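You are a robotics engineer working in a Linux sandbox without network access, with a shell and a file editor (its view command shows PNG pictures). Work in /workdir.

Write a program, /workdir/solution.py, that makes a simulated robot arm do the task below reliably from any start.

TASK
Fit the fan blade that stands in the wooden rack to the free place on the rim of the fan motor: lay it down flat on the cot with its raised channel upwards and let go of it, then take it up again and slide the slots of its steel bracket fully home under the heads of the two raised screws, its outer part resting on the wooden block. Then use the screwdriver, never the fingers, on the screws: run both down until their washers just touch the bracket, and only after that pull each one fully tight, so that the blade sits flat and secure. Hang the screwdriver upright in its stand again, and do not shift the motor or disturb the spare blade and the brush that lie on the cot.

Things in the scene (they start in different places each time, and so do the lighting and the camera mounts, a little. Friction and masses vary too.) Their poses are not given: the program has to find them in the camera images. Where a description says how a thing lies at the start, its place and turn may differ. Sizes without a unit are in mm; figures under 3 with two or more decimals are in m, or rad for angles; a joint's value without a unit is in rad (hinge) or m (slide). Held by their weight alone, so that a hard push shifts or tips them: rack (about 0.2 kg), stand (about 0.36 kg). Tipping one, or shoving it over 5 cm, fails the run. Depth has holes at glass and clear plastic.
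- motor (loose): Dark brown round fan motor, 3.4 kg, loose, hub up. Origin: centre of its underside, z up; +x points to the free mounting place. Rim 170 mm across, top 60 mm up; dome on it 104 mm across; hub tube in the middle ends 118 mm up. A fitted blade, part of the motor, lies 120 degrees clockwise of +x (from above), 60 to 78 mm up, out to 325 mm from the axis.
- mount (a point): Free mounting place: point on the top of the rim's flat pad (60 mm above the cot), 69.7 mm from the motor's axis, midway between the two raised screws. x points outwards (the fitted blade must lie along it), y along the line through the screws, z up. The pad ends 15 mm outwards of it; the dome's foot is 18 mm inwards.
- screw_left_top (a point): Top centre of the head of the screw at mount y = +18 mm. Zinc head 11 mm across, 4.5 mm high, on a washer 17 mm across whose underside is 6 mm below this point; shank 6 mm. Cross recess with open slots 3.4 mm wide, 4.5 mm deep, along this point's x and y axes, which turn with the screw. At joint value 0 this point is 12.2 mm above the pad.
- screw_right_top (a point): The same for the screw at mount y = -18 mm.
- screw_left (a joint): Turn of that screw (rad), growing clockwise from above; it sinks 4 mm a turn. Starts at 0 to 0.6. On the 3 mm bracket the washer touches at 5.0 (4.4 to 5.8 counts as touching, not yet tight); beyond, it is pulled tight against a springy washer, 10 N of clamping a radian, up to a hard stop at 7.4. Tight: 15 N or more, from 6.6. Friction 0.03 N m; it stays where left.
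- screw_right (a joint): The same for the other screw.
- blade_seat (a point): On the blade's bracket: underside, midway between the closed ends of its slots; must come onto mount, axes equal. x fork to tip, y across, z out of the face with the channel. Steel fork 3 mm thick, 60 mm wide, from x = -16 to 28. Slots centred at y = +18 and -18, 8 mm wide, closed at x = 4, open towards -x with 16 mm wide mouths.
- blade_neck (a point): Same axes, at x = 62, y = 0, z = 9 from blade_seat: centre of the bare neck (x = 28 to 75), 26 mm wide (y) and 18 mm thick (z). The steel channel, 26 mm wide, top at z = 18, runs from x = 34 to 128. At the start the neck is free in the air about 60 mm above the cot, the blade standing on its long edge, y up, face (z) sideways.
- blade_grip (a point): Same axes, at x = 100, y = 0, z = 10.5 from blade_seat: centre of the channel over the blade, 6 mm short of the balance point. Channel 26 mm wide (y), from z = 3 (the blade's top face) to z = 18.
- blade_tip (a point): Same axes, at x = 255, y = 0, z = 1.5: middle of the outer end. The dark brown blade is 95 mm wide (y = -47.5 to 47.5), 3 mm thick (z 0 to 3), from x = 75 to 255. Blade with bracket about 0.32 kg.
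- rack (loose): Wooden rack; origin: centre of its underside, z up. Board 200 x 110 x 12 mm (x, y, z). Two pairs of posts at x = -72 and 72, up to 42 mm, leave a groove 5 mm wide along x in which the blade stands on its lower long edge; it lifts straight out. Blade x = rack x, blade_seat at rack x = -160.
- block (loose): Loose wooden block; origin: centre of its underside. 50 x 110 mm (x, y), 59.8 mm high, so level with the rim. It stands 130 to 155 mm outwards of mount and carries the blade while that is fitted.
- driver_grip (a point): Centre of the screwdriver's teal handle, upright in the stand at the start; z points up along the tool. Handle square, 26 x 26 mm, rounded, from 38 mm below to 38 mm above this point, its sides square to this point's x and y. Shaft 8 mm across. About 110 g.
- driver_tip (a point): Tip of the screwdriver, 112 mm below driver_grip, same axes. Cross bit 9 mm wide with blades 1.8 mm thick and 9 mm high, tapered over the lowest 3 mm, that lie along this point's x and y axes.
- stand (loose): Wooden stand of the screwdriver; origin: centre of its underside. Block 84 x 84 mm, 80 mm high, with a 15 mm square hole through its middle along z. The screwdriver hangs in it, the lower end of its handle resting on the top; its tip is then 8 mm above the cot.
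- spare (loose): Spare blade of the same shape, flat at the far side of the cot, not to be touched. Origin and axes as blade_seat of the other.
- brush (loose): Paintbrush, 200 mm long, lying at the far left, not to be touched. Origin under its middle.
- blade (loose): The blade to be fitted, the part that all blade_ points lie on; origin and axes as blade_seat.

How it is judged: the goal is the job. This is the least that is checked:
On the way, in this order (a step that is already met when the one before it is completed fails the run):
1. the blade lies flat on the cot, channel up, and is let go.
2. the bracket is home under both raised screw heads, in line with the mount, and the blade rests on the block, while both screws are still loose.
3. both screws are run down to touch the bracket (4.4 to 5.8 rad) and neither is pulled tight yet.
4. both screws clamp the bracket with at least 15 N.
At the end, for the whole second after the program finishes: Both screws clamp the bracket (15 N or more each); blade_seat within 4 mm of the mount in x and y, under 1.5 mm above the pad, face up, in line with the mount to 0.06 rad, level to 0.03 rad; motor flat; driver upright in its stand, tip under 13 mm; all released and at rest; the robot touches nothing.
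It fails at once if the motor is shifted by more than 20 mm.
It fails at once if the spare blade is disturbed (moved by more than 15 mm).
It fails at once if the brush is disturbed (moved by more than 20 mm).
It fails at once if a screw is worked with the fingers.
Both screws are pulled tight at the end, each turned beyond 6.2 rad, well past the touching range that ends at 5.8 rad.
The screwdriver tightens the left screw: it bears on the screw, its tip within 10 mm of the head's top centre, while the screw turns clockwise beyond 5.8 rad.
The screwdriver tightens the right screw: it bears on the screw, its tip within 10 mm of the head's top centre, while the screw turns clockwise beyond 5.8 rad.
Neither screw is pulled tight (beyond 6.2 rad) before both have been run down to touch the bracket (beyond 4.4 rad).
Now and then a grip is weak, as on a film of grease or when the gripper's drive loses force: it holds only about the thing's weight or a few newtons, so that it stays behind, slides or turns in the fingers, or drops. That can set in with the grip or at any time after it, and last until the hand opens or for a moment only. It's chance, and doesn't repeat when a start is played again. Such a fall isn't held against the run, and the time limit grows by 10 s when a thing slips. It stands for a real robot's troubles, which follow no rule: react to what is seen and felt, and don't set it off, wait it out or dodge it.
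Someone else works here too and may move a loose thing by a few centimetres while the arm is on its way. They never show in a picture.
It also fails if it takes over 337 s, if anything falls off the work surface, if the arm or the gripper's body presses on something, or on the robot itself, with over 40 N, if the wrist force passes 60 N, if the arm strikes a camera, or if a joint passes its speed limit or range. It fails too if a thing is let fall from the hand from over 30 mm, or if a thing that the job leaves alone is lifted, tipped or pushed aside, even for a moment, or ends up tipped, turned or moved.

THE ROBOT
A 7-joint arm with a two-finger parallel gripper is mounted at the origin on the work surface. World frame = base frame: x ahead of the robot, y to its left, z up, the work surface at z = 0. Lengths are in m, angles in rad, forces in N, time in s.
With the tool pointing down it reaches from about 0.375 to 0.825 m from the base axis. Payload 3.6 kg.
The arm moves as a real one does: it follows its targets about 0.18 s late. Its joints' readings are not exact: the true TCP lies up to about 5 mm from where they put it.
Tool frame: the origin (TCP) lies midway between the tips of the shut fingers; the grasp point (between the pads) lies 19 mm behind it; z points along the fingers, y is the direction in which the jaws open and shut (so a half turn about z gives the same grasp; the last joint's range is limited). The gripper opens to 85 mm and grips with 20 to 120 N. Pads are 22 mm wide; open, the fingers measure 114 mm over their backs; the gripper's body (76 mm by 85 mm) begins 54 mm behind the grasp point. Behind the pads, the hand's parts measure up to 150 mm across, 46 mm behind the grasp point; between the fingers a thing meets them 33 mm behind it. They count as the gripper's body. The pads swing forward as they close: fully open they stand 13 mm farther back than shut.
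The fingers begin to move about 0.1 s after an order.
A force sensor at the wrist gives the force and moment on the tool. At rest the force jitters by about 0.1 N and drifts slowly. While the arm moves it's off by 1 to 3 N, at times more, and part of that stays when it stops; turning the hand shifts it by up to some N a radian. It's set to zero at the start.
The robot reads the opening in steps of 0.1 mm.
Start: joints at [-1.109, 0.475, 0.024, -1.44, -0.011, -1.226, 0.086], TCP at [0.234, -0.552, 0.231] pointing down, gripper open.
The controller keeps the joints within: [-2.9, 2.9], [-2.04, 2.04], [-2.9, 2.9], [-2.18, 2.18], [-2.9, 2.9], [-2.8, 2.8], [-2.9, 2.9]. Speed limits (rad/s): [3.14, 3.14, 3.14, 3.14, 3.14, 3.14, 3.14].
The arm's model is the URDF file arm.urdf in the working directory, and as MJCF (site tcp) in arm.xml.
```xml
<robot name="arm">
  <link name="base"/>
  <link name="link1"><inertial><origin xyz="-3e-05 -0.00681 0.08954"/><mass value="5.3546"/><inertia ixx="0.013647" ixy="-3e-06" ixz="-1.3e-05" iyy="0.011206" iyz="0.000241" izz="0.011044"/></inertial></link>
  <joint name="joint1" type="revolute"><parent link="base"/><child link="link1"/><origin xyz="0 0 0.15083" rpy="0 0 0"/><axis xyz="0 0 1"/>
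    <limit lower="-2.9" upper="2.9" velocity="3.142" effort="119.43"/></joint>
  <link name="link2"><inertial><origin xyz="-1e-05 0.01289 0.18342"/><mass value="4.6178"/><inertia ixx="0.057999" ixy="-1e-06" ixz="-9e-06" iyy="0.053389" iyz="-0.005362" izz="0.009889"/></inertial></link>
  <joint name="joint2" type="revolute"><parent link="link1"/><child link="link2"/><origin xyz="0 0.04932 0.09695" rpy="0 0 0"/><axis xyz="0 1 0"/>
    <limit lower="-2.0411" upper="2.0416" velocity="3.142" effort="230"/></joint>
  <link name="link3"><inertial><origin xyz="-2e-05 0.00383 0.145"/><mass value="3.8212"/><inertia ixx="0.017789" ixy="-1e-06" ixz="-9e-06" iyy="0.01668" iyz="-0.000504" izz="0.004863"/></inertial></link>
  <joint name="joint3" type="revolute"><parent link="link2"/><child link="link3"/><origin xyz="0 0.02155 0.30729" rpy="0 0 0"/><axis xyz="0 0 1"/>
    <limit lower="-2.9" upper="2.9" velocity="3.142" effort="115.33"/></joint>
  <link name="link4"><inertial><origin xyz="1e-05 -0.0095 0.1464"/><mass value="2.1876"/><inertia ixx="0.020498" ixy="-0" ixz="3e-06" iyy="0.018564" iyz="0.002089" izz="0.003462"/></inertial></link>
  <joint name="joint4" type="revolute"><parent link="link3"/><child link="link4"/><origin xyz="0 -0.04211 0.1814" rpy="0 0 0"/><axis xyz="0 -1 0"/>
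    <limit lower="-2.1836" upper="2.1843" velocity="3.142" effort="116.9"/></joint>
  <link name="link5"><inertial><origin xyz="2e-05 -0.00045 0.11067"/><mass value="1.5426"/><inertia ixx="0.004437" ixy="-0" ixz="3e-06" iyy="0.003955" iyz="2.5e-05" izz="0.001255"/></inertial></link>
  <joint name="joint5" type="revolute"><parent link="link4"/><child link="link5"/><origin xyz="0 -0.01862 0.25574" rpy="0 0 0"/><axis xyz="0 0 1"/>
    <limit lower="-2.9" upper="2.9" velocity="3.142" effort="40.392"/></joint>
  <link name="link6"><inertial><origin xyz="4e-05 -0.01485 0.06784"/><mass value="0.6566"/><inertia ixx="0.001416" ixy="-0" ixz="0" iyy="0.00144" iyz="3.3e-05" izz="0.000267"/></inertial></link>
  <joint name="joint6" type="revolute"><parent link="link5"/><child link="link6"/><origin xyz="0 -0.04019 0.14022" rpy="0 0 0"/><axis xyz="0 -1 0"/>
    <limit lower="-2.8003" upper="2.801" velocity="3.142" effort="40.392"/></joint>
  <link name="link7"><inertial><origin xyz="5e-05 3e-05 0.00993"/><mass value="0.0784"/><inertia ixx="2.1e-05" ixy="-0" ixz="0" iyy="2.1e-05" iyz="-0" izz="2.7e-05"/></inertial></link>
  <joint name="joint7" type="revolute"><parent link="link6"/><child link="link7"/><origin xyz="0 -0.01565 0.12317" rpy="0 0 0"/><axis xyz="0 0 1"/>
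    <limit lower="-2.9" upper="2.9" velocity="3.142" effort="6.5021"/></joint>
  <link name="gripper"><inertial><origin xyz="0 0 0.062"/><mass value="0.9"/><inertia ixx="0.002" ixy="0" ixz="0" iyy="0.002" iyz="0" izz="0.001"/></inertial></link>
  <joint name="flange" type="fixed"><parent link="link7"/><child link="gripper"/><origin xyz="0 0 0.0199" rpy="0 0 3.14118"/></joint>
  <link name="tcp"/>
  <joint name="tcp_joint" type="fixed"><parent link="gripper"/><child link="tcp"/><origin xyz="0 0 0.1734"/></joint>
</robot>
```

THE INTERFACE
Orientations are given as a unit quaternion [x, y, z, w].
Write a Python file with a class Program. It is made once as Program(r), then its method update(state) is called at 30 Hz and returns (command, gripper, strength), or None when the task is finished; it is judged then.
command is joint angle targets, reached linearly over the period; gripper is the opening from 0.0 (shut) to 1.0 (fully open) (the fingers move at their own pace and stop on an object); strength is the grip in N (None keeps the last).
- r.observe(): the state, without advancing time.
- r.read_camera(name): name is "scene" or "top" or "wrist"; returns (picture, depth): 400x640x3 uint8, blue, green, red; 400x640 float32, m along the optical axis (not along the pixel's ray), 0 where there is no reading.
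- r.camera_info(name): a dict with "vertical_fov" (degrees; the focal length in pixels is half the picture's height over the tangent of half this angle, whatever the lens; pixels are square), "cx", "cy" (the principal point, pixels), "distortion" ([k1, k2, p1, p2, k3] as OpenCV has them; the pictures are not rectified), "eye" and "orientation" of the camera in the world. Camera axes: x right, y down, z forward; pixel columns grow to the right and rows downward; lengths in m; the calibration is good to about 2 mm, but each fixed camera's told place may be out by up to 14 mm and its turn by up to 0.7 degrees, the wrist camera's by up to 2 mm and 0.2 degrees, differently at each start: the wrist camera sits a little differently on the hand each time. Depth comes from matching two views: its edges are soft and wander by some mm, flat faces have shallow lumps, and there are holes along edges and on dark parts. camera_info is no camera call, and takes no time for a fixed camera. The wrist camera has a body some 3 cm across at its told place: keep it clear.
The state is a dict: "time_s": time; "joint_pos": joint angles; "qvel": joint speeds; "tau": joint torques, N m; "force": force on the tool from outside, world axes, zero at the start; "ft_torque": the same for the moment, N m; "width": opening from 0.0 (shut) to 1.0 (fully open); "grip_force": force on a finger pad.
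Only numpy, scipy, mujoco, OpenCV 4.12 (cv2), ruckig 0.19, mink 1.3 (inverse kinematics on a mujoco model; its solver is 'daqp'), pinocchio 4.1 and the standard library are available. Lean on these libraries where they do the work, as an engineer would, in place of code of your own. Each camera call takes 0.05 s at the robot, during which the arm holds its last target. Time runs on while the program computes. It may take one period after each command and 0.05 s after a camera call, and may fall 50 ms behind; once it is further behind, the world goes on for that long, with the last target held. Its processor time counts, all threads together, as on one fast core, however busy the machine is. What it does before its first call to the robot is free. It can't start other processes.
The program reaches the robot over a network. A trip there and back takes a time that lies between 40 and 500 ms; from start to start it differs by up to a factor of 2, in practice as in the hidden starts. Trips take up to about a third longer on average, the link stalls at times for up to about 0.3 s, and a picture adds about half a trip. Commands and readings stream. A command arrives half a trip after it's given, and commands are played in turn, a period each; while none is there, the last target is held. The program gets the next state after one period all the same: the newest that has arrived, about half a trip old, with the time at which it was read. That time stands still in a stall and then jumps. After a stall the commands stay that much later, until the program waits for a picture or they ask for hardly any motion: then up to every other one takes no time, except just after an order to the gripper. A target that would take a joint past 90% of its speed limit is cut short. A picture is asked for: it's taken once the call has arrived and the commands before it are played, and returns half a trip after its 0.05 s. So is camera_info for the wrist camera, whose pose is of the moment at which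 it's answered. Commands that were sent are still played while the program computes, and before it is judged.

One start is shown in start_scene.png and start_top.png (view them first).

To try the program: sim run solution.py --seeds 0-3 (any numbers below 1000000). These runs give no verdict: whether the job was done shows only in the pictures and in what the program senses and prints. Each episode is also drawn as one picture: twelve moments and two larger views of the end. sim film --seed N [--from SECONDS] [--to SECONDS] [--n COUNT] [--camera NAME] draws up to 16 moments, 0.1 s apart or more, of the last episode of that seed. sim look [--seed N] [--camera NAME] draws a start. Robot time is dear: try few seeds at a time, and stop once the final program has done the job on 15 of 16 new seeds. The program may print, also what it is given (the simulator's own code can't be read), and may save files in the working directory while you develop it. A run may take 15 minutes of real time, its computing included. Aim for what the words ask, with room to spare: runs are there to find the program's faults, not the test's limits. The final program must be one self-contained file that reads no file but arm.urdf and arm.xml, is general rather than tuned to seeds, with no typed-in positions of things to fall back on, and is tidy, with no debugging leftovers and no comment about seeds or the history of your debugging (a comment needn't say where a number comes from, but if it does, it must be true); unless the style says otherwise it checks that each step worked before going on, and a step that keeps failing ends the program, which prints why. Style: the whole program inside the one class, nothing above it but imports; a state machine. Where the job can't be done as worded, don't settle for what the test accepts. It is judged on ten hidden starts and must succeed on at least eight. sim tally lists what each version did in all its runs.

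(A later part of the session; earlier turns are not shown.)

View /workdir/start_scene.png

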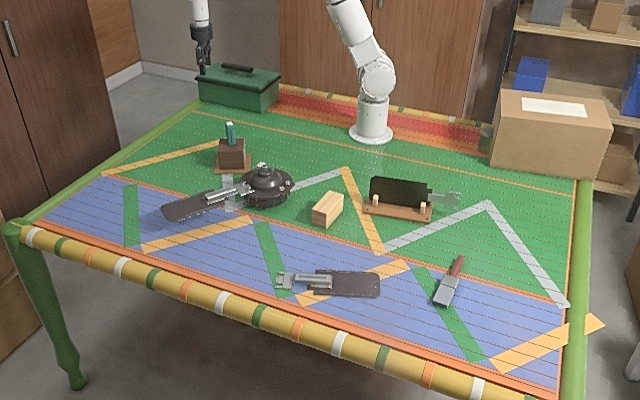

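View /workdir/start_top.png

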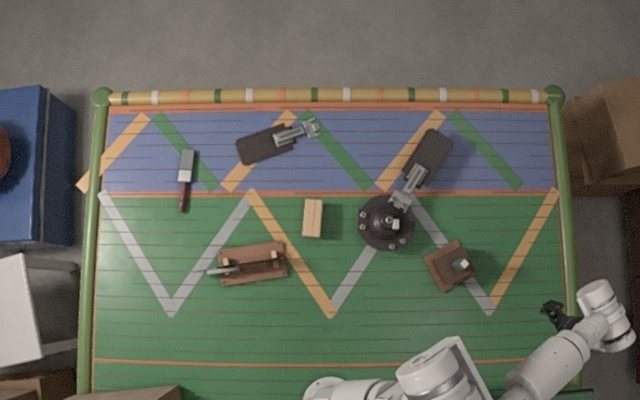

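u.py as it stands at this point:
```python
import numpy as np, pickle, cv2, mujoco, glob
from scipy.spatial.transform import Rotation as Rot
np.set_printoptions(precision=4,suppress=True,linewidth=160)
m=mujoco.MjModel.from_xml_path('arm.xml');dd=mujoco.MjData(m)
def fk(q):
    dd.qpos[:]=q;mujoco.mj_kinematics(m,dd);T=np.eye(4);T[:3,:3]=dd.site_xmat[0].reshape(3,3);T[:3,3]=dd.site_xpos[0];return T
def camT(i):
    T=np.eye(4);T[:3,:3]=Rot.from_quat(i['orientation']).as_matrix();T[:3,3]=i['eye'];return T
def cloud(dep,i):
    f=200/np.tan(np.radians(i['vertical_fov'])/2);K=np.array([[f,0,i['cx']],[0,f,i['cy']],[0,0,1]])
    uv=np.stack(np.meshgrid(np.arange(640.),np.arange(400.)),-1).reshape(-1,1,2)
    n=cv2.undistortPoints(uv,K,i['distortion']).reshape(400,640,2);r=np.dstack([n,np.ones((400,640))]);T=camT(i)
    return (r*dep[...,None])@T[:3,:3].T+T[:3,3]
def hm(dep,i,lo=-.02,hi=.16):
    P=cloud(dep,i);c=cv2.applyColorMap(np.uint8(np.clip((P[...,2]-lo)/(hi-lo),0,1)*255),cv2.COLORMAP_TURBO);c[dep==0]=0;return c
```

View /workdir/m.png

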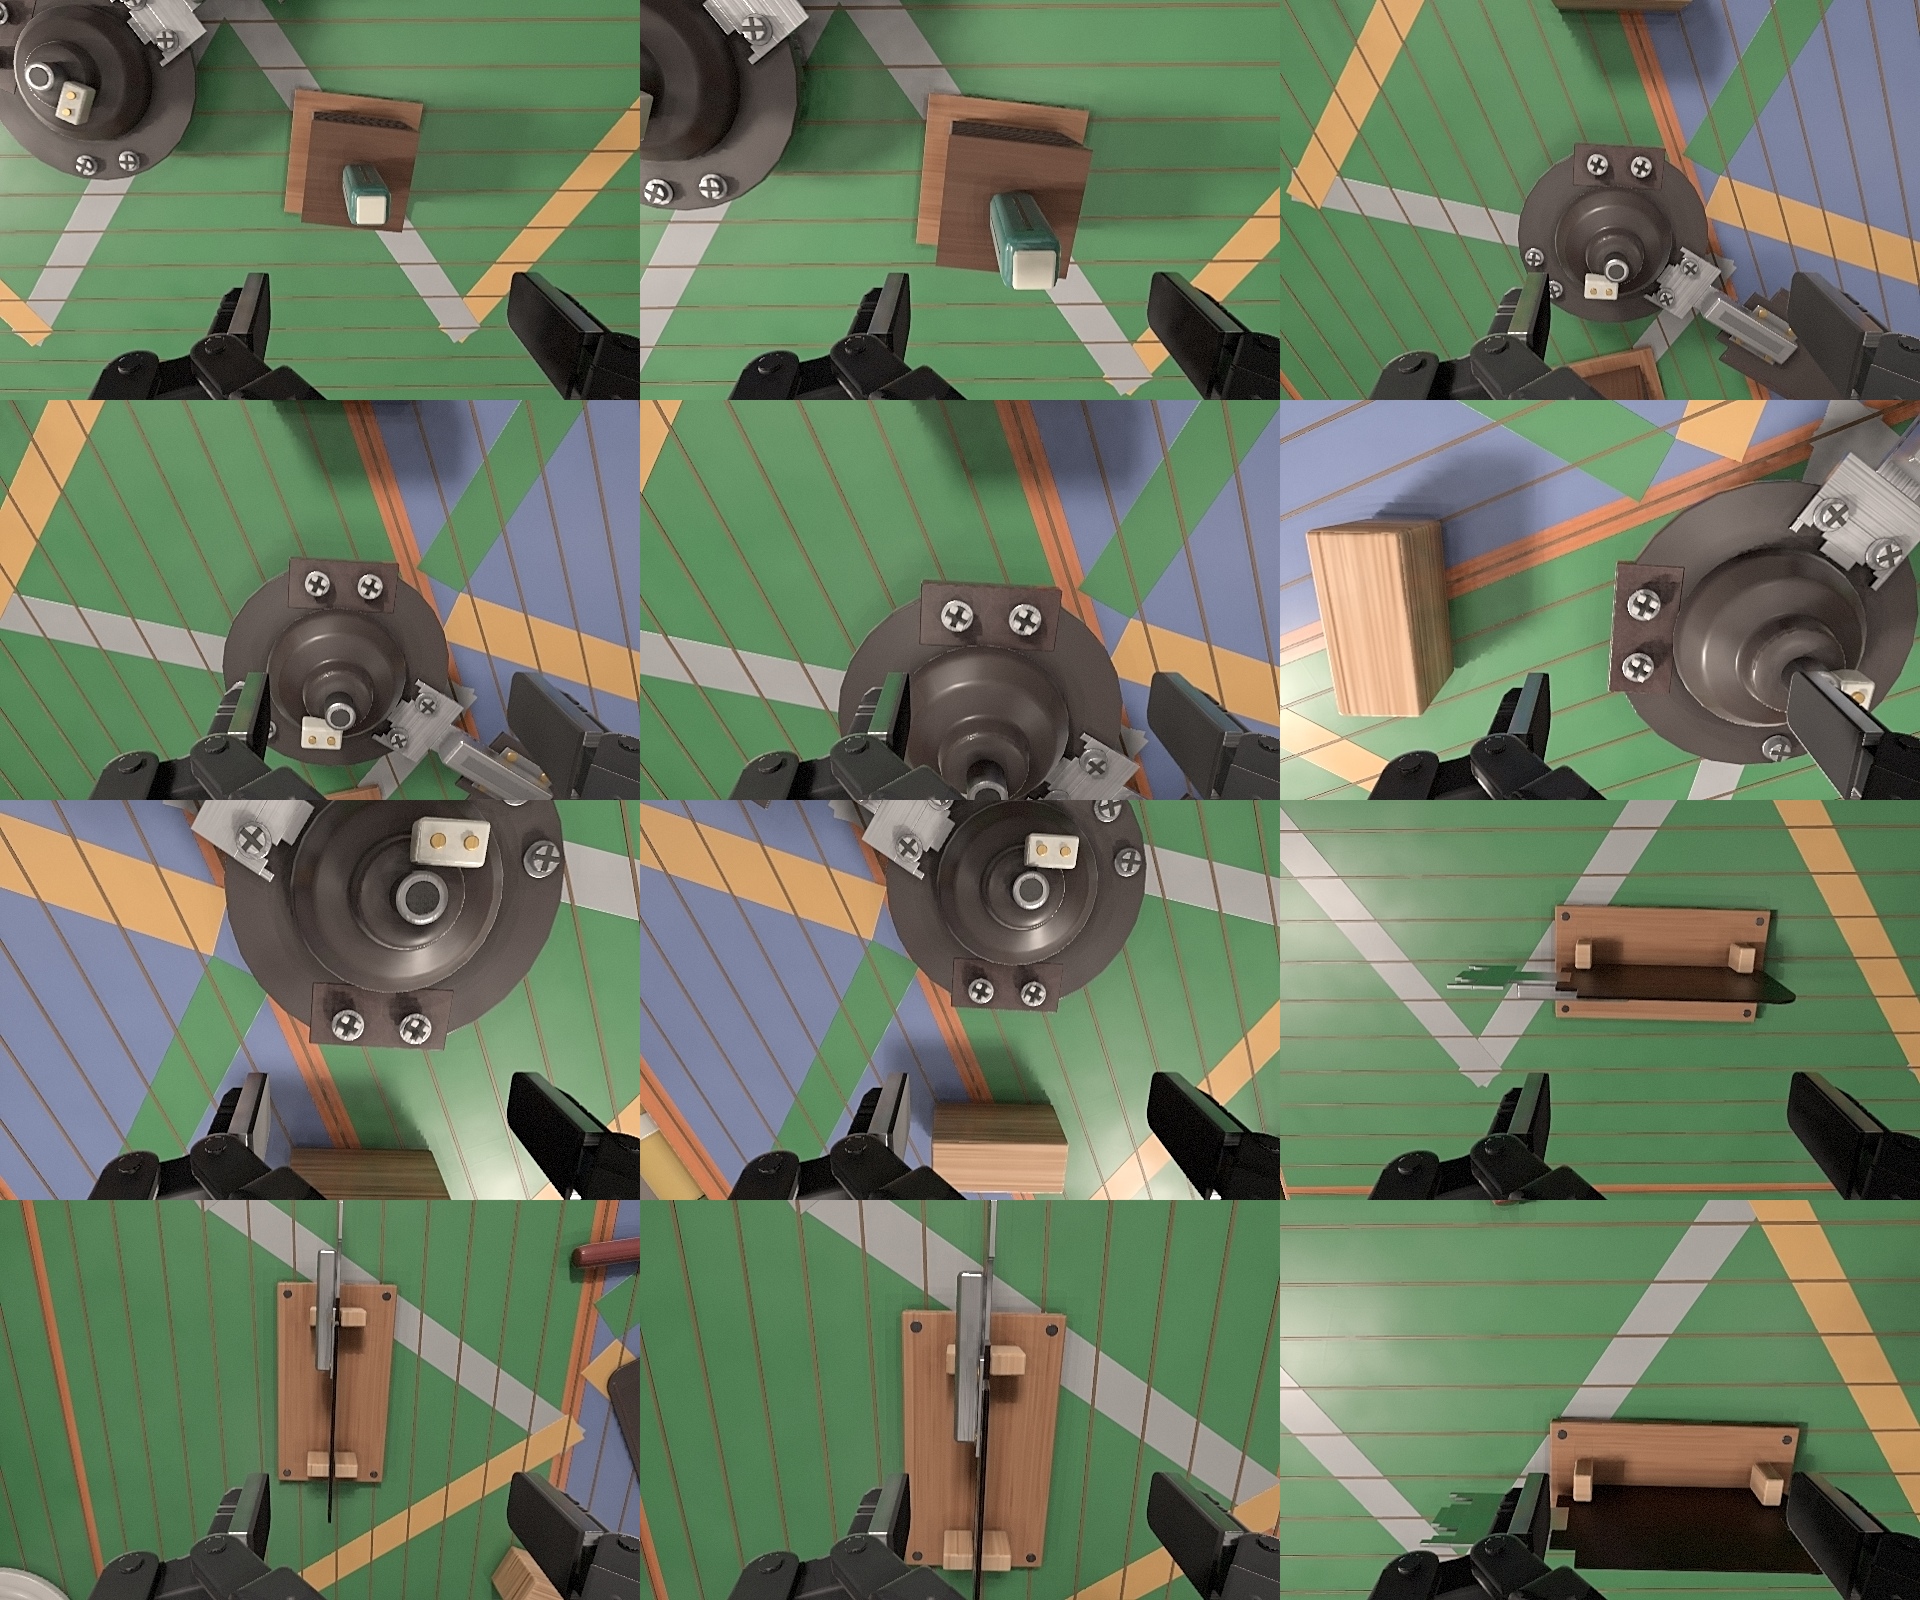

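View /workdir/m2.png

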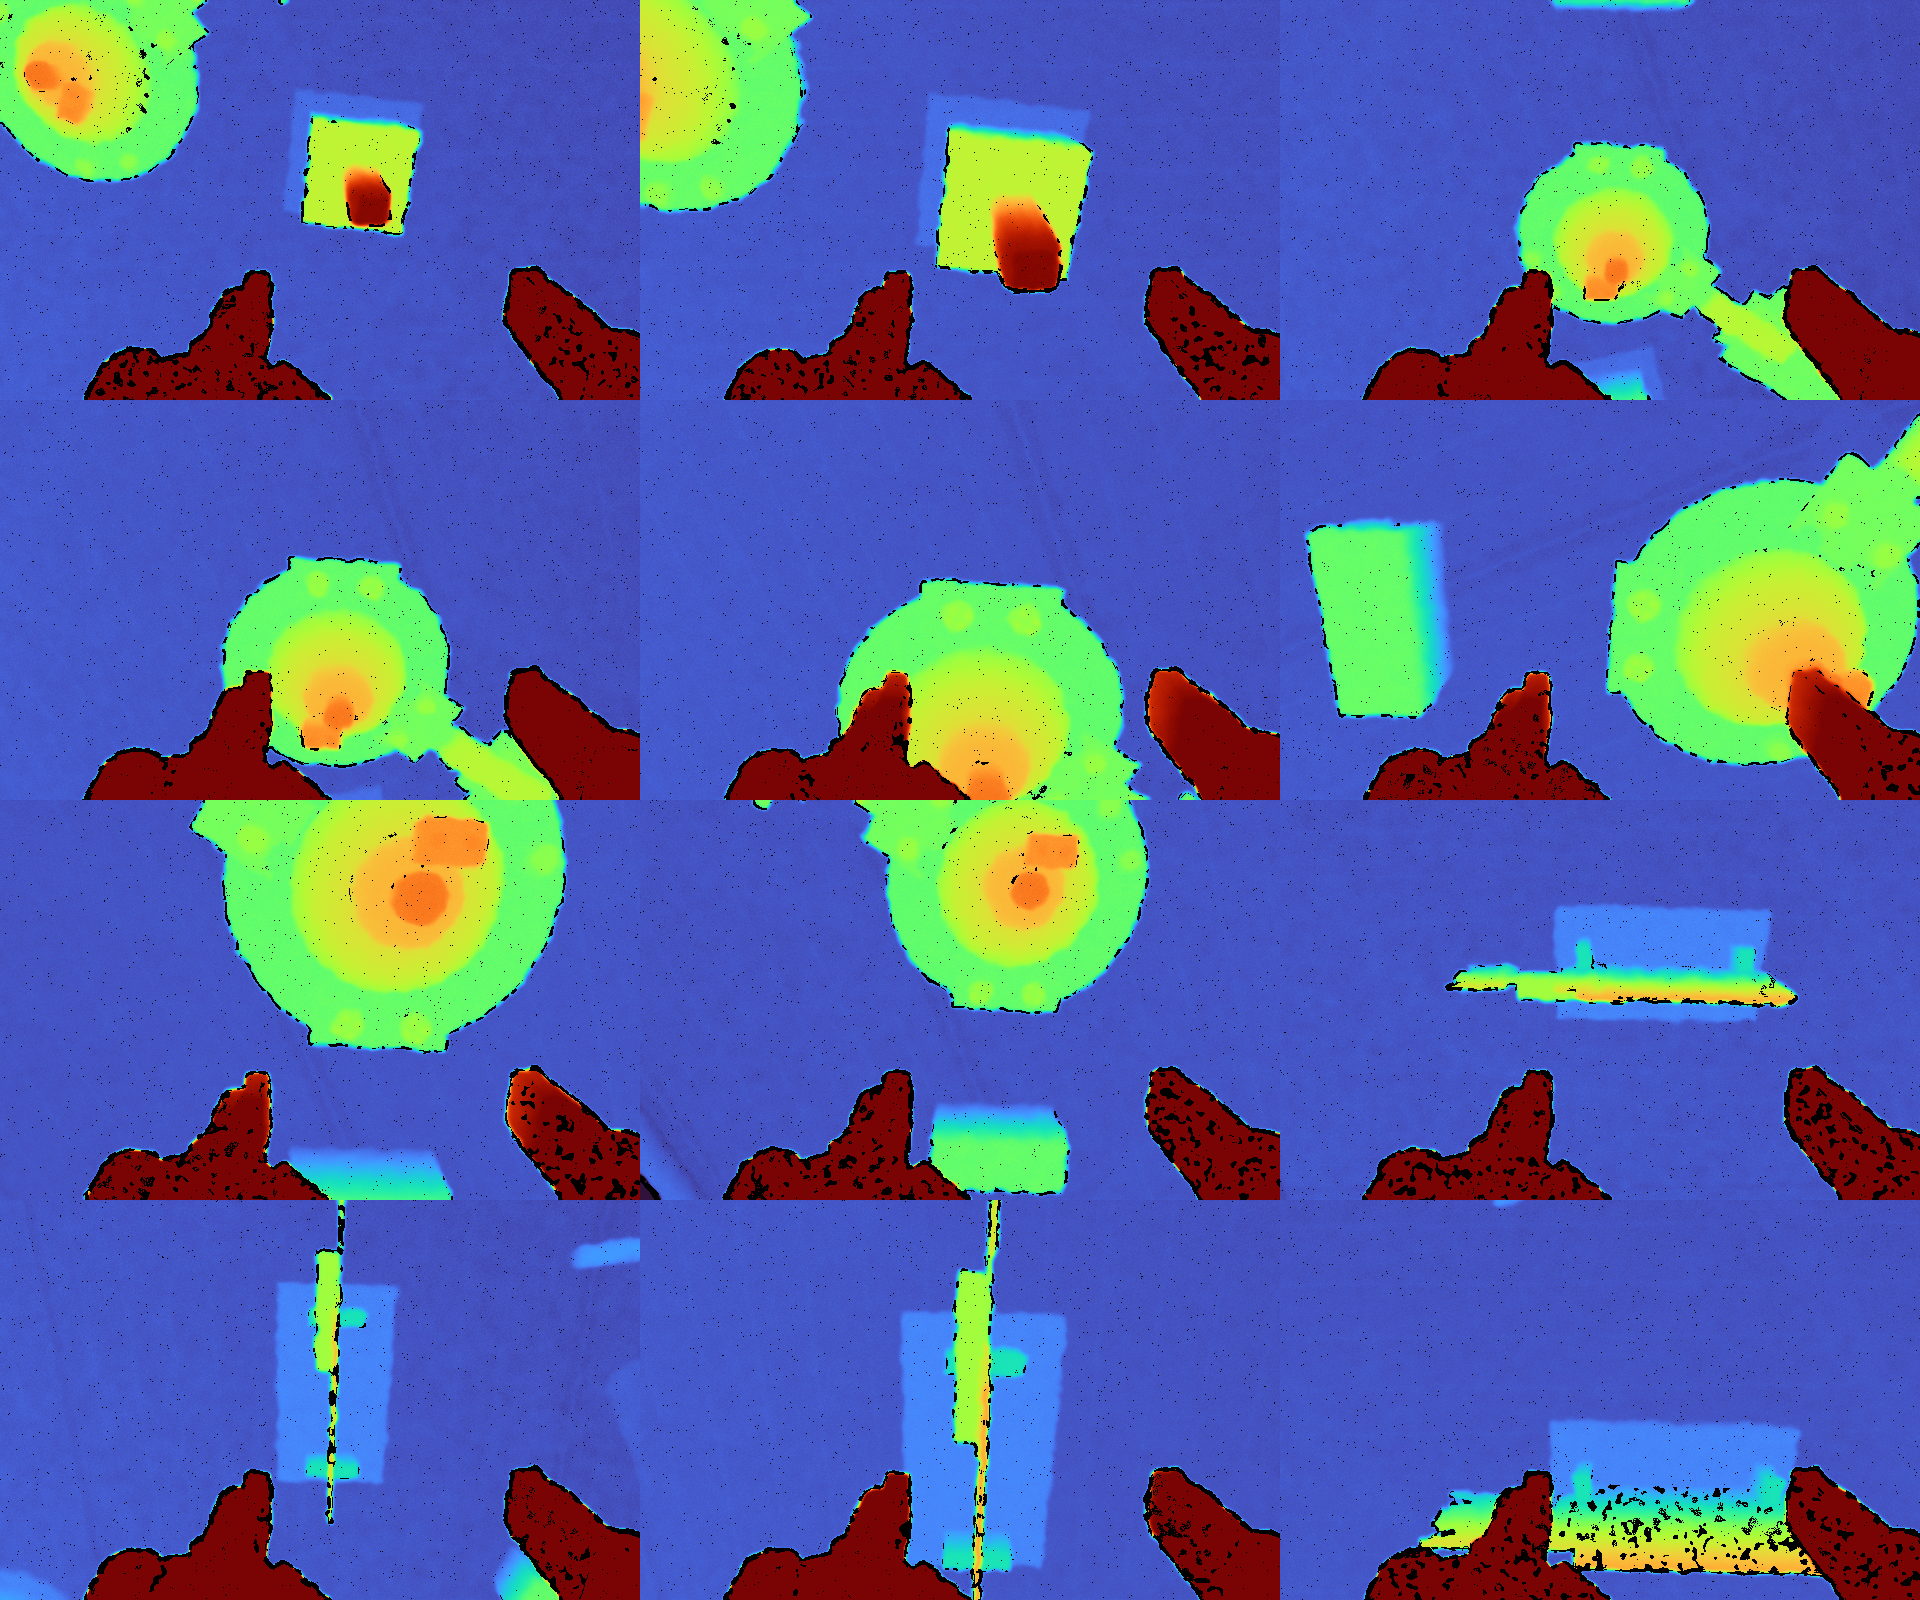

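```bash
cd /workdir; cat >> u.py <<'E'
def ortho(im,i,c,z,half,res,T=None):
    T=camT(i) if T is None else T
    f=200/np.tan(np.radians(i['vertical_fov'])/2);a=np.arange(-half,half,res);X,Y=np.meshgrid(c[0]+a,c[1]-a)
    p=(np.dstack([X,Y,X*0+z])-T[:3,3])@T[:3,:3];n=p[...,:2]/p[...,2:];n=n*(1+i['distortion'][0]*(n**2).sum(-1,keepdims=True))
    return cv2.remap(im,np.float32(n[...,0]*f+i['cx']),np.float32(n[...,1]*f+i['cy']),cv2.INTER_CUBIC)
E
python3 -c "
from u import *
pics,log=pickle.load(open('d/p1.pkl','rb'))
for st,q in log[-330:-200:5]+log[-110::4]:print(round(st['time_s'],2),fk(q)[2,3].round(5),fk(st['joint_pos'])[2,3].round(5),((st['joint_pos']-q)*1e3)[[1,3,5]],st['tau'][[1,3,5]],st['force'])
a=np.radians(69);M=np.array([.556,-.146])+.0697*np.array([np.cos(a),np.sin(a)])
O=[]
for k,v in pics.items():
    P=cloud(v[0][1],v[1]);s=P[(abs(P[...,2])<.008)&(v[0][1]>0)];c=v[1]['eye'];A=np.c_[s[:,:2]-c[:2],np.ones(len(s))];w=np.linalg.lstsq(A,s[:,2],rcond=None)[0];print(k,w*1e3,np.std(A@w-s[:,2])*1e3,np.median(P[abs(P[...,2]-.058)<.005][:,2]),v[2]['ft_torque'])
    if k[0]=='m':O.append(ortho(v[0][0],v[1],M,.0695,.04,.000125))
cv2.imwrite('m.png',np.vstack([np.hstack(O[:3]),np.hstack(O[3:])]))
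"
```

View /workdir/m.png

```text
33.77 0.01535 0.08661 [ -91.6809   48.2022 -151.6434] [-31.487    7.6786   0.8333] [-4.8057 -2.8414 -0.0143]
33.93 0.01 0.05774 [-60.0569  36.2522 -90.535 ] [-32.903    7.3077   0.7328] [-5.1484 -2.7922  0.3956]
34.09 0.01 0.03114 [-25.3542  19.239  -34.1196] [-35.5904   6.8329   0.6201] [-5.454  -2.4292  0.4215]
34.27 0.01 0.01405 [-4.5365  4.7365 -8.9853] [-35.7943   7.116    0.7329] [-5.7697 -2.7529 -0.3642]
34.42 0.01 0.011 [-1.0809  1.4011 -2.7654] [-34.1948   6.4936   0.7641] [-5.7261 -2.5642 -0.024 ]
34.6 0.01 0.0104 [-0.4714  0.4553 -0.8537] [-33.8347   6.3208   0.5802] [-5.7703 -2.471   0.2429]
34.76 0.01 0.01019 [-0.2307  0.1833 -0.3571] [-33.8971   6.3187   0.6818] [-5.5241 -2.2868  0.2834]
34.93 0.01 0.01008 [-0.0838  0.0689 -0.1555] [-33.8287   6.3701   0.7138] [-5.6259 -2.2369  0.1398]
35.08 0.00967 0.01004 [-0.5074  0.1689 -0.6941] [-33.8331   6.3112   0.7671] [-5.6772 -2.4878  0.2167]
35.27 0.00933 0.01002 [-0.953   0.2834 -1.239 ] [-33.7735   6.2903   0.7404] [-5.6618 -2.415   0.2569]
35.43 0.009 0.00981 [-1.1605  0.3291 -1.4974] [-33.785    6.3386   0.6333] [-5.5901 -2.4869  0.2235]
35.6 0.00867 0.00951 [-1.2105  0.3423 -1.5603] [-33.9607   6.287    0.7456] [-5.7791 -2.4356  0.2367]
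35.77 0.00833 0.00918 [-1.221   0.3404 -1.5703] [-33.7795   6.3125   0.8256] [-5.7268 -2.4935  0.1616]
35.92 0.008 0.00887 [-1.2474  0.3471 -1.5996] [-33.9059   6.2806   0.6634] [-5.879  -2.4319  0.1783]
36.1 0.00767 0.00852 [-1.228   0.3408 -1.568 ] [-33.9073   6.3677   0.7955] [-5.7787 -2.479   0.3276]
36.25 0.00733 0.00822 [-1.274   0.3494 -1.6255] [-33.8217   6.2865   0.7794] [-5.6899 -2.4013  0.254 ]
36.42 0.007 0.00787 [-1.2543  0.3421 -1.595 ] [-33.9299   6.3251   0.6843] [-5.9007 -2.4035  0.1895]
36.6 0.00667 0.00752 [-1.2305  0.3343 -1.567 ] [-33.9974   6.2666   0.7485] [-5.6707 -2.24    0.1532]
36.77 0.00633 0.0072 [-1.2516  0.3386 -1.5867] [-33.8976   6.1989   0.7648] [-5.8554 -2.4133  0.1418]
36.92 0.006 0.00689 [-1.2806  0.344  -1.6247] [-33.9874   6.3424   0.7304] [-5.7315 -2.2784  0.1503]
37.1 0.00567 0.00654 [-1.2587  0.3374 -1.5912] [-33.9472   6.2122   0.7212] [-5.5946 -2.4921  0.2661]
37.27 0.00533 0.00619 [-1.2357  0.3319 -1.5615] [-33.9205   6.299    0.7162] [-5.6759 -2.4268  0.3025]
37.41 0.005 0.00588 [-1.2779  0.3392 -1.6202] [-33.9607   6.168    0.6619] [-5.6238 -2.3373  0.2042]
37.6 0.00467 0.0055 [-1.2194  0.3235 -1.5418] [-34.0107   6.2424   0.656 ] [-5.8389 -2.3785 -0.0032]
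37.76 0.00433 0.00519 [-1.2562  0.3307 -1.5896] [-33.9899   6.312    0.7019] [-5.7497 -2.4742  0.2228]
37.93 0.004 0.00484 [-1.2394  0.3221 -1.5595] [-34.0462   6.1495   0.7921] [-5.8675 -2.4939  0.2219]
41.1 -0.00233 -0.00149 [-1.2483  0.2937 -1.5461] [-34.2187   6.1717   0.6026] [-5.9195 -2.2463  0.2727]
41.23 -0.0026 -0.00174 [-1.2515  0.2955 -1.542 ] [-34.1867   6.1075   0.6358] [-5.794  -2.3683  0.1192]
41.36 -0.00287 -0.002 [-1.2741  0.2945 -1.5722] [-34.2629   6.1119   0.7014] [-5.8743 -2.1923  0.0529]
41.49 -0.00313 -0.00226 [-1.2763  0.2976 -1.5711] [-34.2684   6.1684   0.7947] [-5.7325 -2.236  -0.0324]
41.62 -0.0034 -0.00242 [-1.4171  0.3679 -1.8056] [-33.453    5.9935   0.8261] [-6.1259 -2.2681  1.6173]
41.77 -0.0036 -0.00246 [-1.6435  0.4535 -2.1401] [-32.0235   5.8107   1.301 ] [-7.1944 -2.6229  4.7418]
41.9 -0.0036 -0.00248 [-1.5467  0.4639 -2.0328] [-30.8626   5.4213   1.5571] [-7.9491 -3.4813  7.5048]
42.03 -0.0036 -0.0025 [-1.49    0.4938 -2.0204] [-29.7562   5.2738   1.9195] [-8.3765 -3.4266  9.1608]
42.17 -0.0036 -0.00251 [-1.4661  0.4822 -1.9383] [-29.3896   5.2001   1.9382] [-8.9293 -3.7866 10.2291]
42.3 -0.0036 -0.00251 [-1.4667  0.4767 -1.9248] [-29.3522   5.1989   1.9701] [-9.0892 -3.887  10.324 ]
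42.43 -0.0036 -0.00251 [-1.4635  0.4764 -1.9227] [-29.3146   5.3357   2.0647] [-9.0153 -3.8367 10.3794]
42.56 -0.0036 -0.00251 [-1.462   0.4786 -1.9242] [-29.2998   5.2447   1.9271] [-9.083  -3.7168 10.3306]
42.69 -0.0036 -0.00251 [-1.462   0.4795 -1.9239] [-29.3096   5.2412   1.9772] [-9.1045 -3.7727 10.4516]
42.83 -0.0036 -0.00251 [-1.4639  0.4762 -1.9235] [-29.3257   5.1987   2.0083] [-9.0191 -3.9599 10.3509]
42.96 -0.0036 -0.00251 [-1.4642  0.4792 -1.9243] [-29.2883   5.1218   1.9084] [-9.0096 -3.8231 10.4176]
43.09 -0.0036 -0.00251 [-1.4615  0.4768 -1.9243] [-29.2911   5.1814   1.9751] [-9.0811 -3.9585 10.4413]
43.23 -0.0036 -0.00251 [-1.4611  0.4759 -1.9255] [-29.4535   5.1109   1.9748] [-9.118  -3.7688 10.4297]
43.37 -0.00307 -0.00251 [-0.6774  0.2981 -0.9588] [-29.4195   5.2843   1.8705] [-9.1145 -3.8679 10.3438]
43.5 -0.00253 -0.00251 [0.1074 0.1179 0.0077] [-29.3924   5.3393   2.0308] [-8.9534 -3.8646 10.3725]
43.63 -0.002 -0.00251 [ 0.8891 -0.0685  0.9728] [-30.6294   5.3077   1.903 ] [-9.1107 -3.9056 10.369 ]
43.75 -0.00147 -0.00251 [ 1.6727 -0.2535  1.9423] [-32.6243   5.5364   1.467 ] [-9.2592 -3.842  10.2917]
43.88 -0.00093 -0.00251 [ 2.4576 -0.4378  2.9106] [-34.9256   5.8113   0.9748] [-9.0472 -3.9371 10.3939]
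44.02 -0.0004 -0.00251 [ 3.2372 -0.6273  3.8801] [-37.892    6.2053   0.3689] [-8.9335 -3.7426 10.4055]
44.17 0.00013 -0.00251 [ 4.0364 -0.7616  4.7089] [-39.5302   6.4239   0.1311] [-7.8477 -3.2641  9.499 ]
44.29 0.0004 -0.0025 [ 4.4339 -0.8137  5.0851] [-41.5816   6.6551  -0.2412] [-7.1121 -2.8955  8.7996]
44.43 0.0004 -0.00249 [ 4.4589 -0.7601  4.9038] [-44.1439   6.924   -0.5935] [-5.9464 -2.2183  7.5144]
44.56 0.0004 -0.00249 [ 4.4589 -0.745   4.8594] [-46.4802   7.1525  -0.7664] [-5.735  -2.0425  7.2295]
44.69 0.0004 -0.00249 [ 4.4618 -0.7445  4.8606] [-48.2934   7.4486  -0.7066] [-5.702  -2.031   7.1347]
st1 [-2.3224  4.8049 -3.4907] 1.466706384030911 0.05823678980252511 [-0.0665  0.198   0.0505]
st2 [-1.6269  5.0535 -2.9647] 1.6222462206759545 0.058452261069436906 [-0.086   0.2016  0.0608]
m0 [-5.781  -1.1527 -3.7815] 1.294442081783102 0.05815372812702921 [-0.3045  0.1989  0.0941]
m1 [-5.6695 -0.5873 -3.4379] 1.0707726563893478 0.05793007934399924 [-0.3177  0.1939  0.1131]
m2 [-5.5194 -0.3246 -3.1343] 0.943962232327356 0.05811240121510891 [-0.2952  0.2021  0.0963]
m3 [-4.1304  3.868  -3.3704] 1.2914046465161162 0.058049966642970935 [-0.0309  0.1468  0.0323]
m4 [-0.859   1.8985 -3.1311] 1.1744229617129078 0.057925474297197785 [-0.0862 -0.1251  0.01  ]
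m5 [-0.3975  1.9369 -3.4299] 1.267470233462987 0.057728765706950846 [-0.0809 -0.1278  0.014 ]
r0 [-2.5902  0.1627 -3.3667] 1.3912986746035547 0.05825883244020086 [-0.0922  0.1749  0.0417]
r1 [-3.788  -3.5346 -3.3133] 1.4737072263189306 0.057350625410166195 [-0.33    0.1504  0.1059]
r2 [-4.3723 -3.2676 -2.9657] 1.1762174706852255 0.05936827661144721 [-0.3592  0.1371  0.1041]
r3 [-5.5797  0.3349 -3.6738] 1.1843866449250837 0.05797172643264506 [-0.0842  0.1963  0.0535]
```

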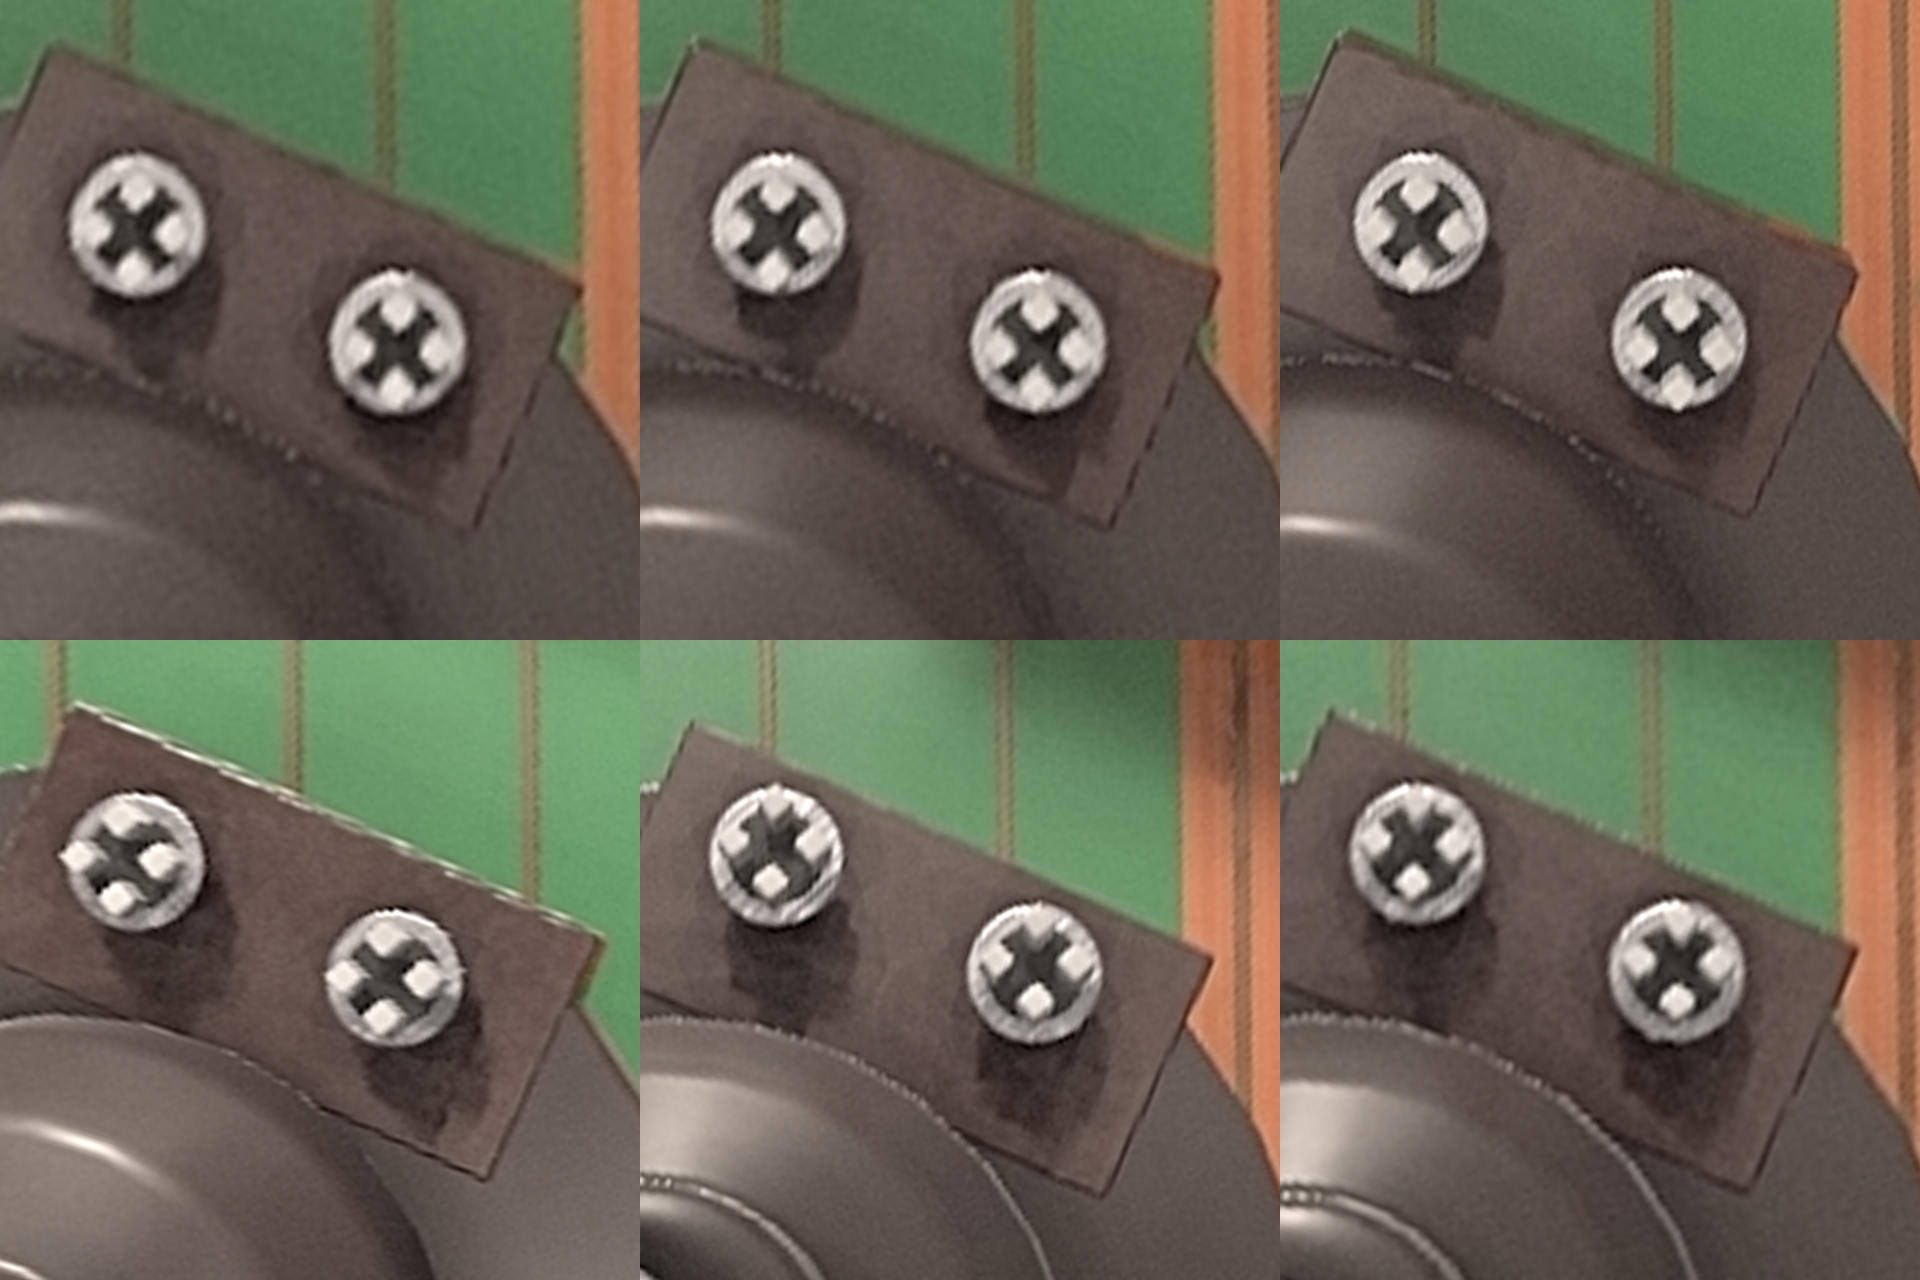

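```bash
cd /workdir; python3 -c "
from u import *
pics,log=pickle.load(open('d/p1.pkl','rb'))
def g(q):
    dd.qpos[:]=q;dd.qvel[:]=0;mujoco.mj_forward(m,dd);return dd.qfrc_bias.copy()
print(g(log[-1][1]))
for k,v in pics.items():print(k,v[2]['time_s'],v[2]['tau']-g(v[3]))
t0=pics['m4'][2]['time_s']
for st,q in log[::2]:
    if t0-.1<st['time_s']<t0+4.5:print(round(st['time_s'],2),fk(q)[:3,3]*1e3,fk(st['joint_pos'])[:3,3]*1e3,(st['tau']-g(st['joint_pos'])).round(1))
A=np.vstack([np.c_[fk(v[3])[:2,:2],np.eye(2)] for v in pics.values()]);b=np.hstack([v[2]['force'][:2] for v in pics.values()]);w=np.linalg.lstsq(A,b,rcond=None)[0];print(w,A@w-b)
"
```

```text
[  0.     -45.8877  -2.6044  10.5208  -0.6278  -0.0003   0.    ]
st1 2.575 [ -2.5016 -10.4526  -2.2976  -4.7483   0.9089  -0.7039  -0.092 ]
st2 4.85 [-2.3941 11.0436 -2.6576 -4.5741  0.9892  0.7377  0.0183]
m0 8.3333 [ 2.5145 10.8438  2.204   5.249  -0.8809 -0.7937 -0.1925]
m1 10.475 [ 2.5383 10.9429  2.4764 -4.7528 -0.3535  0.725  -0.1116]
m2 12.6667 [ 2.3695 11.2245  2.4885 -4.6099  0.1893  0.648  -0.0935]
m3 15.4417 [ 2.4445 11.1231  2.3973 -4.5322  0.8321  0.5911 -0.1293]
m4 18.1917 [ 2.2117 10.9969  2.2882 -4.7389  0.3677  0.5617  0.1619]
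m5 20.375 [  1.7774 -10.4599   2.5139   4.8011  -0.1765  -0.5785   0.1913]
r0 23.3167 [ 2.5344 -9.8483 -2.3191 -4.7974 -0.1013  0.749   0.1446]
r1 26.0833 [ 1.9858 -9.8302 -2.1799 -4.8325  0.2257  0.663  -0.1163]
r2 28.675 [ 2.562  10.6073 -0.6392 -4.5677  0.9088  0.7061  0.1432]
r3 32.3083 [-2.5805 10.953   1.7064  4.7922 -0.1701  0.7492 -0.0824]
18.23 [581.148  -80.9397 125.4508] [580.9873 -80.8867 124.9936] [ 2.2 11.1  2.4 -4.6  0.4  0.6  0.1]
18.3 [582.3161 -81.0104 128.5842] [580.9874 -80.8875 124.9953] [ 2.3 11.2  2.3 -4.6  0.4  0.5  0.1]
18.36 [584.2438 -81.127  135.2277] [580.9867 -80.8856 124.9929] [ 2.3 11.1  2.3 -4.8  0.5  0.5  0.2]
18.43 [584.7575 -81.1581 143.1086] [580.986  -80.888  124.9925] [ 2.2 11.2  2.4 -4.7  0.5  0.5  0.1]
18.49 [583.5465 -81.0848 151.0561] [580.9874 -80.8875 124.9925] [ 2.2 10.9  2.3 -4.6  0.4  0.5  0. ]
18.56 [581.49   -80.9604 159.046 ] [580.9877 -80.8882 124.9951] [ 2.3  9.3  2.4 -3.9  0.4  0.2  0.2]
18.63 [579.5232 -80.8414 167.0823] [580.9862 -80.8876 124.9948] [ 2.3 -1.5  2.5  0.2  0.3 -0.8 -0. ]
18.7 [578.5814 -80.7844 175.1481] [579.9688 -80.8104 125.2321] [  2.2 -15.8   2.4   6.7   0.4  -0.7   0.1]
18.75 [579.2959 -80.8277 182.9047] [579.0938 -80.8438 127.8826] [  2.3 -15.2   2.4   6.1   0.3  -0.7   0.1]
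18.82 [580.554  -80.9038 188.2809] [580.5398 -81.1362 134.6612] [  2.6 -12.4   2.3   4.9   0.3  -0.7   0.1]
18.89 [580.9596 -80.9283 189.924 ] [581.8419 -81.3424 143.8853] [  2.8 -11.    2.4   4.7   0.4  -0.8   0. ]
18.97 [580.9782 -80.9294 190.    ] [581.6964 -81.3191 153.3131] [  2.7 -10.4   2.4   4.3   0.3  -0.7   0.1]
19.03 [580.9782 -80.9294 190.    ] [580.4168 -81.2465 161.3354] [  2.8 -10.8   2.4   4.8   0.3  -0.7   0.2]
19.09 [580.9782 -80.9294 190.    ] [579.6944 -81.2081 168.3405] [  3.  -10.8   2.5   4.8   0.2  -0.6   0.2]
19.16 [580.9782 -80.9294 190.    ] [579.8023 -81.1775 176.1339] [ 2.7 -9.1  2.4  4.2  0.2 -0.7  0.1]
19.23 [580.9782 -80.9294 190.    ] [580.457  -81.0379 182.9179] [ 2.5 -8.   2.3  3.8  0.2 -0.7  0.2]
19.3 [580.9782 -80.9294 190.    ] [580.7361 -80.9022 186.3653] [ 2.5 -8.8  2.3  4.3  0.1 -0.6  0.1]
19.36 [580.9782 -80.9294 190.    ] [580.7907 -80.8194 187.9087] [ 2.5 -9.6  2.3  4.4  0.1 -0.6  0.2]
19.43 [580.9782 -80.9294 190.    ] [580.7977 -80.8108 188.8605] [  2.5 -10.2   2.5   4.6   0.1  -0.6   0.2]
19.5 [580.9782 -80.9294 190.    ] [580.8163 -80.8073 189.2659] [  2.5 -10.4   2.4   4.8   0.1  -0.8   0.2]
19.57 [580.9782 -80.9294 190.    ] [580.8441 -80.8089 189.4966] [  2.4 -10.6   2.3   4.8   0.2  -0.7   0.2]
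19.63 [580.9782 -80.9294 190.    ] [580.8773 -80.8131 189.6446] [  2.3 -10.5   2.3   4.8   0.1  -0.7   0.2]
19.68 [580.9782 -80.9294 190.    ] [580.8959 -80.8106 189.72  ] [  2.3 -10.6   2.4   4.8   0.   -0.7   0.1]
19.76 [580.9782 -80.9294 190.    ] [580.9213 -80.8145 189.8103] [  2.2 -10.7   2.4   4.7   0.   -0.7   0.1]
20.4 [580.6492 -80.6204 190.1129] [580.9842 -80.8199 189.9883] [  1.7 -10.5   2.5   4.7  -0.2  -0.6   0.2]
20.47 [578.7154 -78.4879 190.9798] [580.9874 -80.8176 189.9914] [  1.6 -10.5   2.5   4.8  -0.3  -0.7   0.2]
20.53 [576.151  -72.9002 193.4809] [580.9866 -80.8162 189.9896] [  1.6 -10.6   2.5   4.7  -0.3  -0.7   0. ]
20.61 [574.0467 -62.5495 196.8743] [580.987  -80.819  189.9934] [  1.5 -10.6   2.5   4.7  -0.3  -0.7   0.2]
20.68 [572.1801 -47.2124 200.284 ] [580.9862 -80.8177 189.9907] [  1.7 -10.9   2.5   4.7  -0.4  -0.8   0.1]
20.74 [570.1439 -26.9531 203.6572] [580.926  -80.8132 190.0434] [  2.7 -12.    2.5   3.3  -0.4  -0.8  -0.1]
20.78 [567.4099  -1.8562 206.9937] [580.7518 -80.7805 190.4446] [  2.9 -12.3   2.7   1.1  -0.4  -0.7  -0.1]
20.86 [563.3305  27.9158 210.2933] [580.2934 -80.6741 192.4188] [  3.1 -12.9   2.1  -5.2  -0.3  -0.8  -0.2]
20.93 [557.2416  61.3401 213.5558] [578.1035 -79.8206 194.8706] [  6.4 -12.7   2.3  -4.4  -0.4  -0.7  -0.2]
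20.98 [548.7387  96.5656 216.781 ] [575.4921 -72.1989 197.2794] [  5.9 -11.9   2.4  -4.6  -0.3  -0.7  -0.1]
21.07 [537.8035 131.7718 219.9686] [573.6962 -51.155  201.2912] [  5.  -11.9   2.4  -5.   -0.3  -0.8  -0.1]
21.14 [524.5991 165.9794 223.1187] [572.1916 -32.2206 204.5791] [  6.7 -11.4   2.4  -5.   -0.3  -0.7  -0.1]
21.19 [509.2245 199.0012 226.2308] [570.4496 -14.865  207.06  ] [  6.3 -11.4   2.4  -4.9  -0.3  -0.8  -0.2]
21.27 [492.0308 230.1651 229.305 ] [566.9113  16.2088 210.7444] [  5.1 -11.6   2.4  -5.   -0.2  -0.8  -0. ]
21.33 [473.9507 258.075  232.341 ] [562.5699  47.621  214.0477] [  4.6 -11.7   2.4  -5.3  -0.4  -0.8  -0.1]
21.4 [456.2371 281.504  235.3386] [555.2215  81.1903 217.2942] [  3.6 -11.5   2.3  -5.1  -0.2  -0.8  -0.1]
21.48 [440.009  299.9295 238.2977] [544.2101 119.8941 220.9183] [  2.9 -11.4   2.5  -5.2  -0.2  -0.8  -0.1]
21.54 [425.848  313.6765 241.2181] [531.9218 154.0838 224.1023] [  2.7 -11.5   2.4  -5.2  -0.3  -0.8  -0.2]
21.61 [414.151  323.1067 244.0997] [517.3174 187.6133 227.2467] [  2.6 -11.3   2.3  -5.3  -0.2  -0.7  -0.1]
21.67 [405.1858 328.5264 246.9271] [502.6552 216.2746 229.9662] [  2.5 -11.3   2.5  -5.2  -0.3  -0.8  -0.1]
21.74 [399.0476 330.3147 249.0978] [481.8244 251.1104 233.4301] [ -3.1 -10.2  -1.8  -5.3  -0.2  -0.9  -0.2]
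21.8 [395.7163 330.1275 249.8821] [466.7588 271.8196 236.1033] [  1.3 -10.5   0.1  -5.   -0.2  -0.7  -0.2]
21.88 [395.0025 330.0005 249.9996] [448.2536 294.0332 239.4886] [-0.3 -9.6  0.  -5.  -0.2 -0.8 -0.1]
21.94 [395. 330. 250.] [434.0595 308.6355 242.3718] [  0.3 -10.    0.   -4.9  -0.3  -0.7  -0. ]
22.0 [395. 330. 250.] [423.3518 318.0585 244.8101] [ 0.1 -9.8  0.1 -4.9 -0.3 -0.8 -0.1]
22.07 [395. 330. 250.] [412.2203 325.9656 247.806 ] [ 0.3 -8.6  0.  -5.  -0.2 -0.8 -0.1]
22.14 [395. 330. 250.] [405.0097 329.5991 249.881 ] [ 0.6 -7.6  0.  -4.8 -0.3 -0.7 -0.1]
22.21 [395. 330. 250.] [399.8975 330.7226 251.101 ] [ 1.2 -7.5 -0.3 -5.1 -0.3 -0.6 -0.1]
22.27 [395. 330. 250.] [397.3822 330.9334 251.2865] [ 1.8 -8.4 -0.8 -4.9 -0.3 -0.7 -0.1]
22.32 [395. 330. 250.] [396.1533 331.0079 251.086 ] [ 2.2 -9.3 -1.4 -4.8 -0.3 -0.6 -0.2]
22.41 [395. 330. 250.] [395.286  330.7841 250.6912] [ 2.4 -9.6 -2.2 -4.7 -0.3 -0.4 -0.2]
22.47 [395. 330. 250.] [394.9934 330.6028 250.4662] [ 2.6 -9.7 -2.4 -4.7 -0.3 -0.3 -0.1]
22.54 [395. 330. 250.] [394.8977 330.2322 250.2774] [ 2.6 -9.8 -2.2 -4.8 -0.2 -0.1 -0.1]
22.6 [395. 330. 250.] [394.8701 330.0141 250.1868] [ 2.6 -9.9 -2.3 -4.8 -0.2  0.2 -0.1]
22.67 [395. 330. 250.] [394.847  329.8486 250.119 ] [ 2.7 -9.7 -2.2 -4.8 -0.1  0.5 -0.2]
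[-4.716  -3.1367 -1.0327 -5.5701] [-0.0778 -0.0366  0.0488  0.0145 -0.1298  0.1892  0.0157  0.2214  0.0672  0.0332  0.1376  0.0018  0.087   0.091  -0.0206 -0.0979 -0.0475 -0.1699  0.0494
 -0.1423  0.0658 -0.0934 -0.1956 -0.011 ]
```

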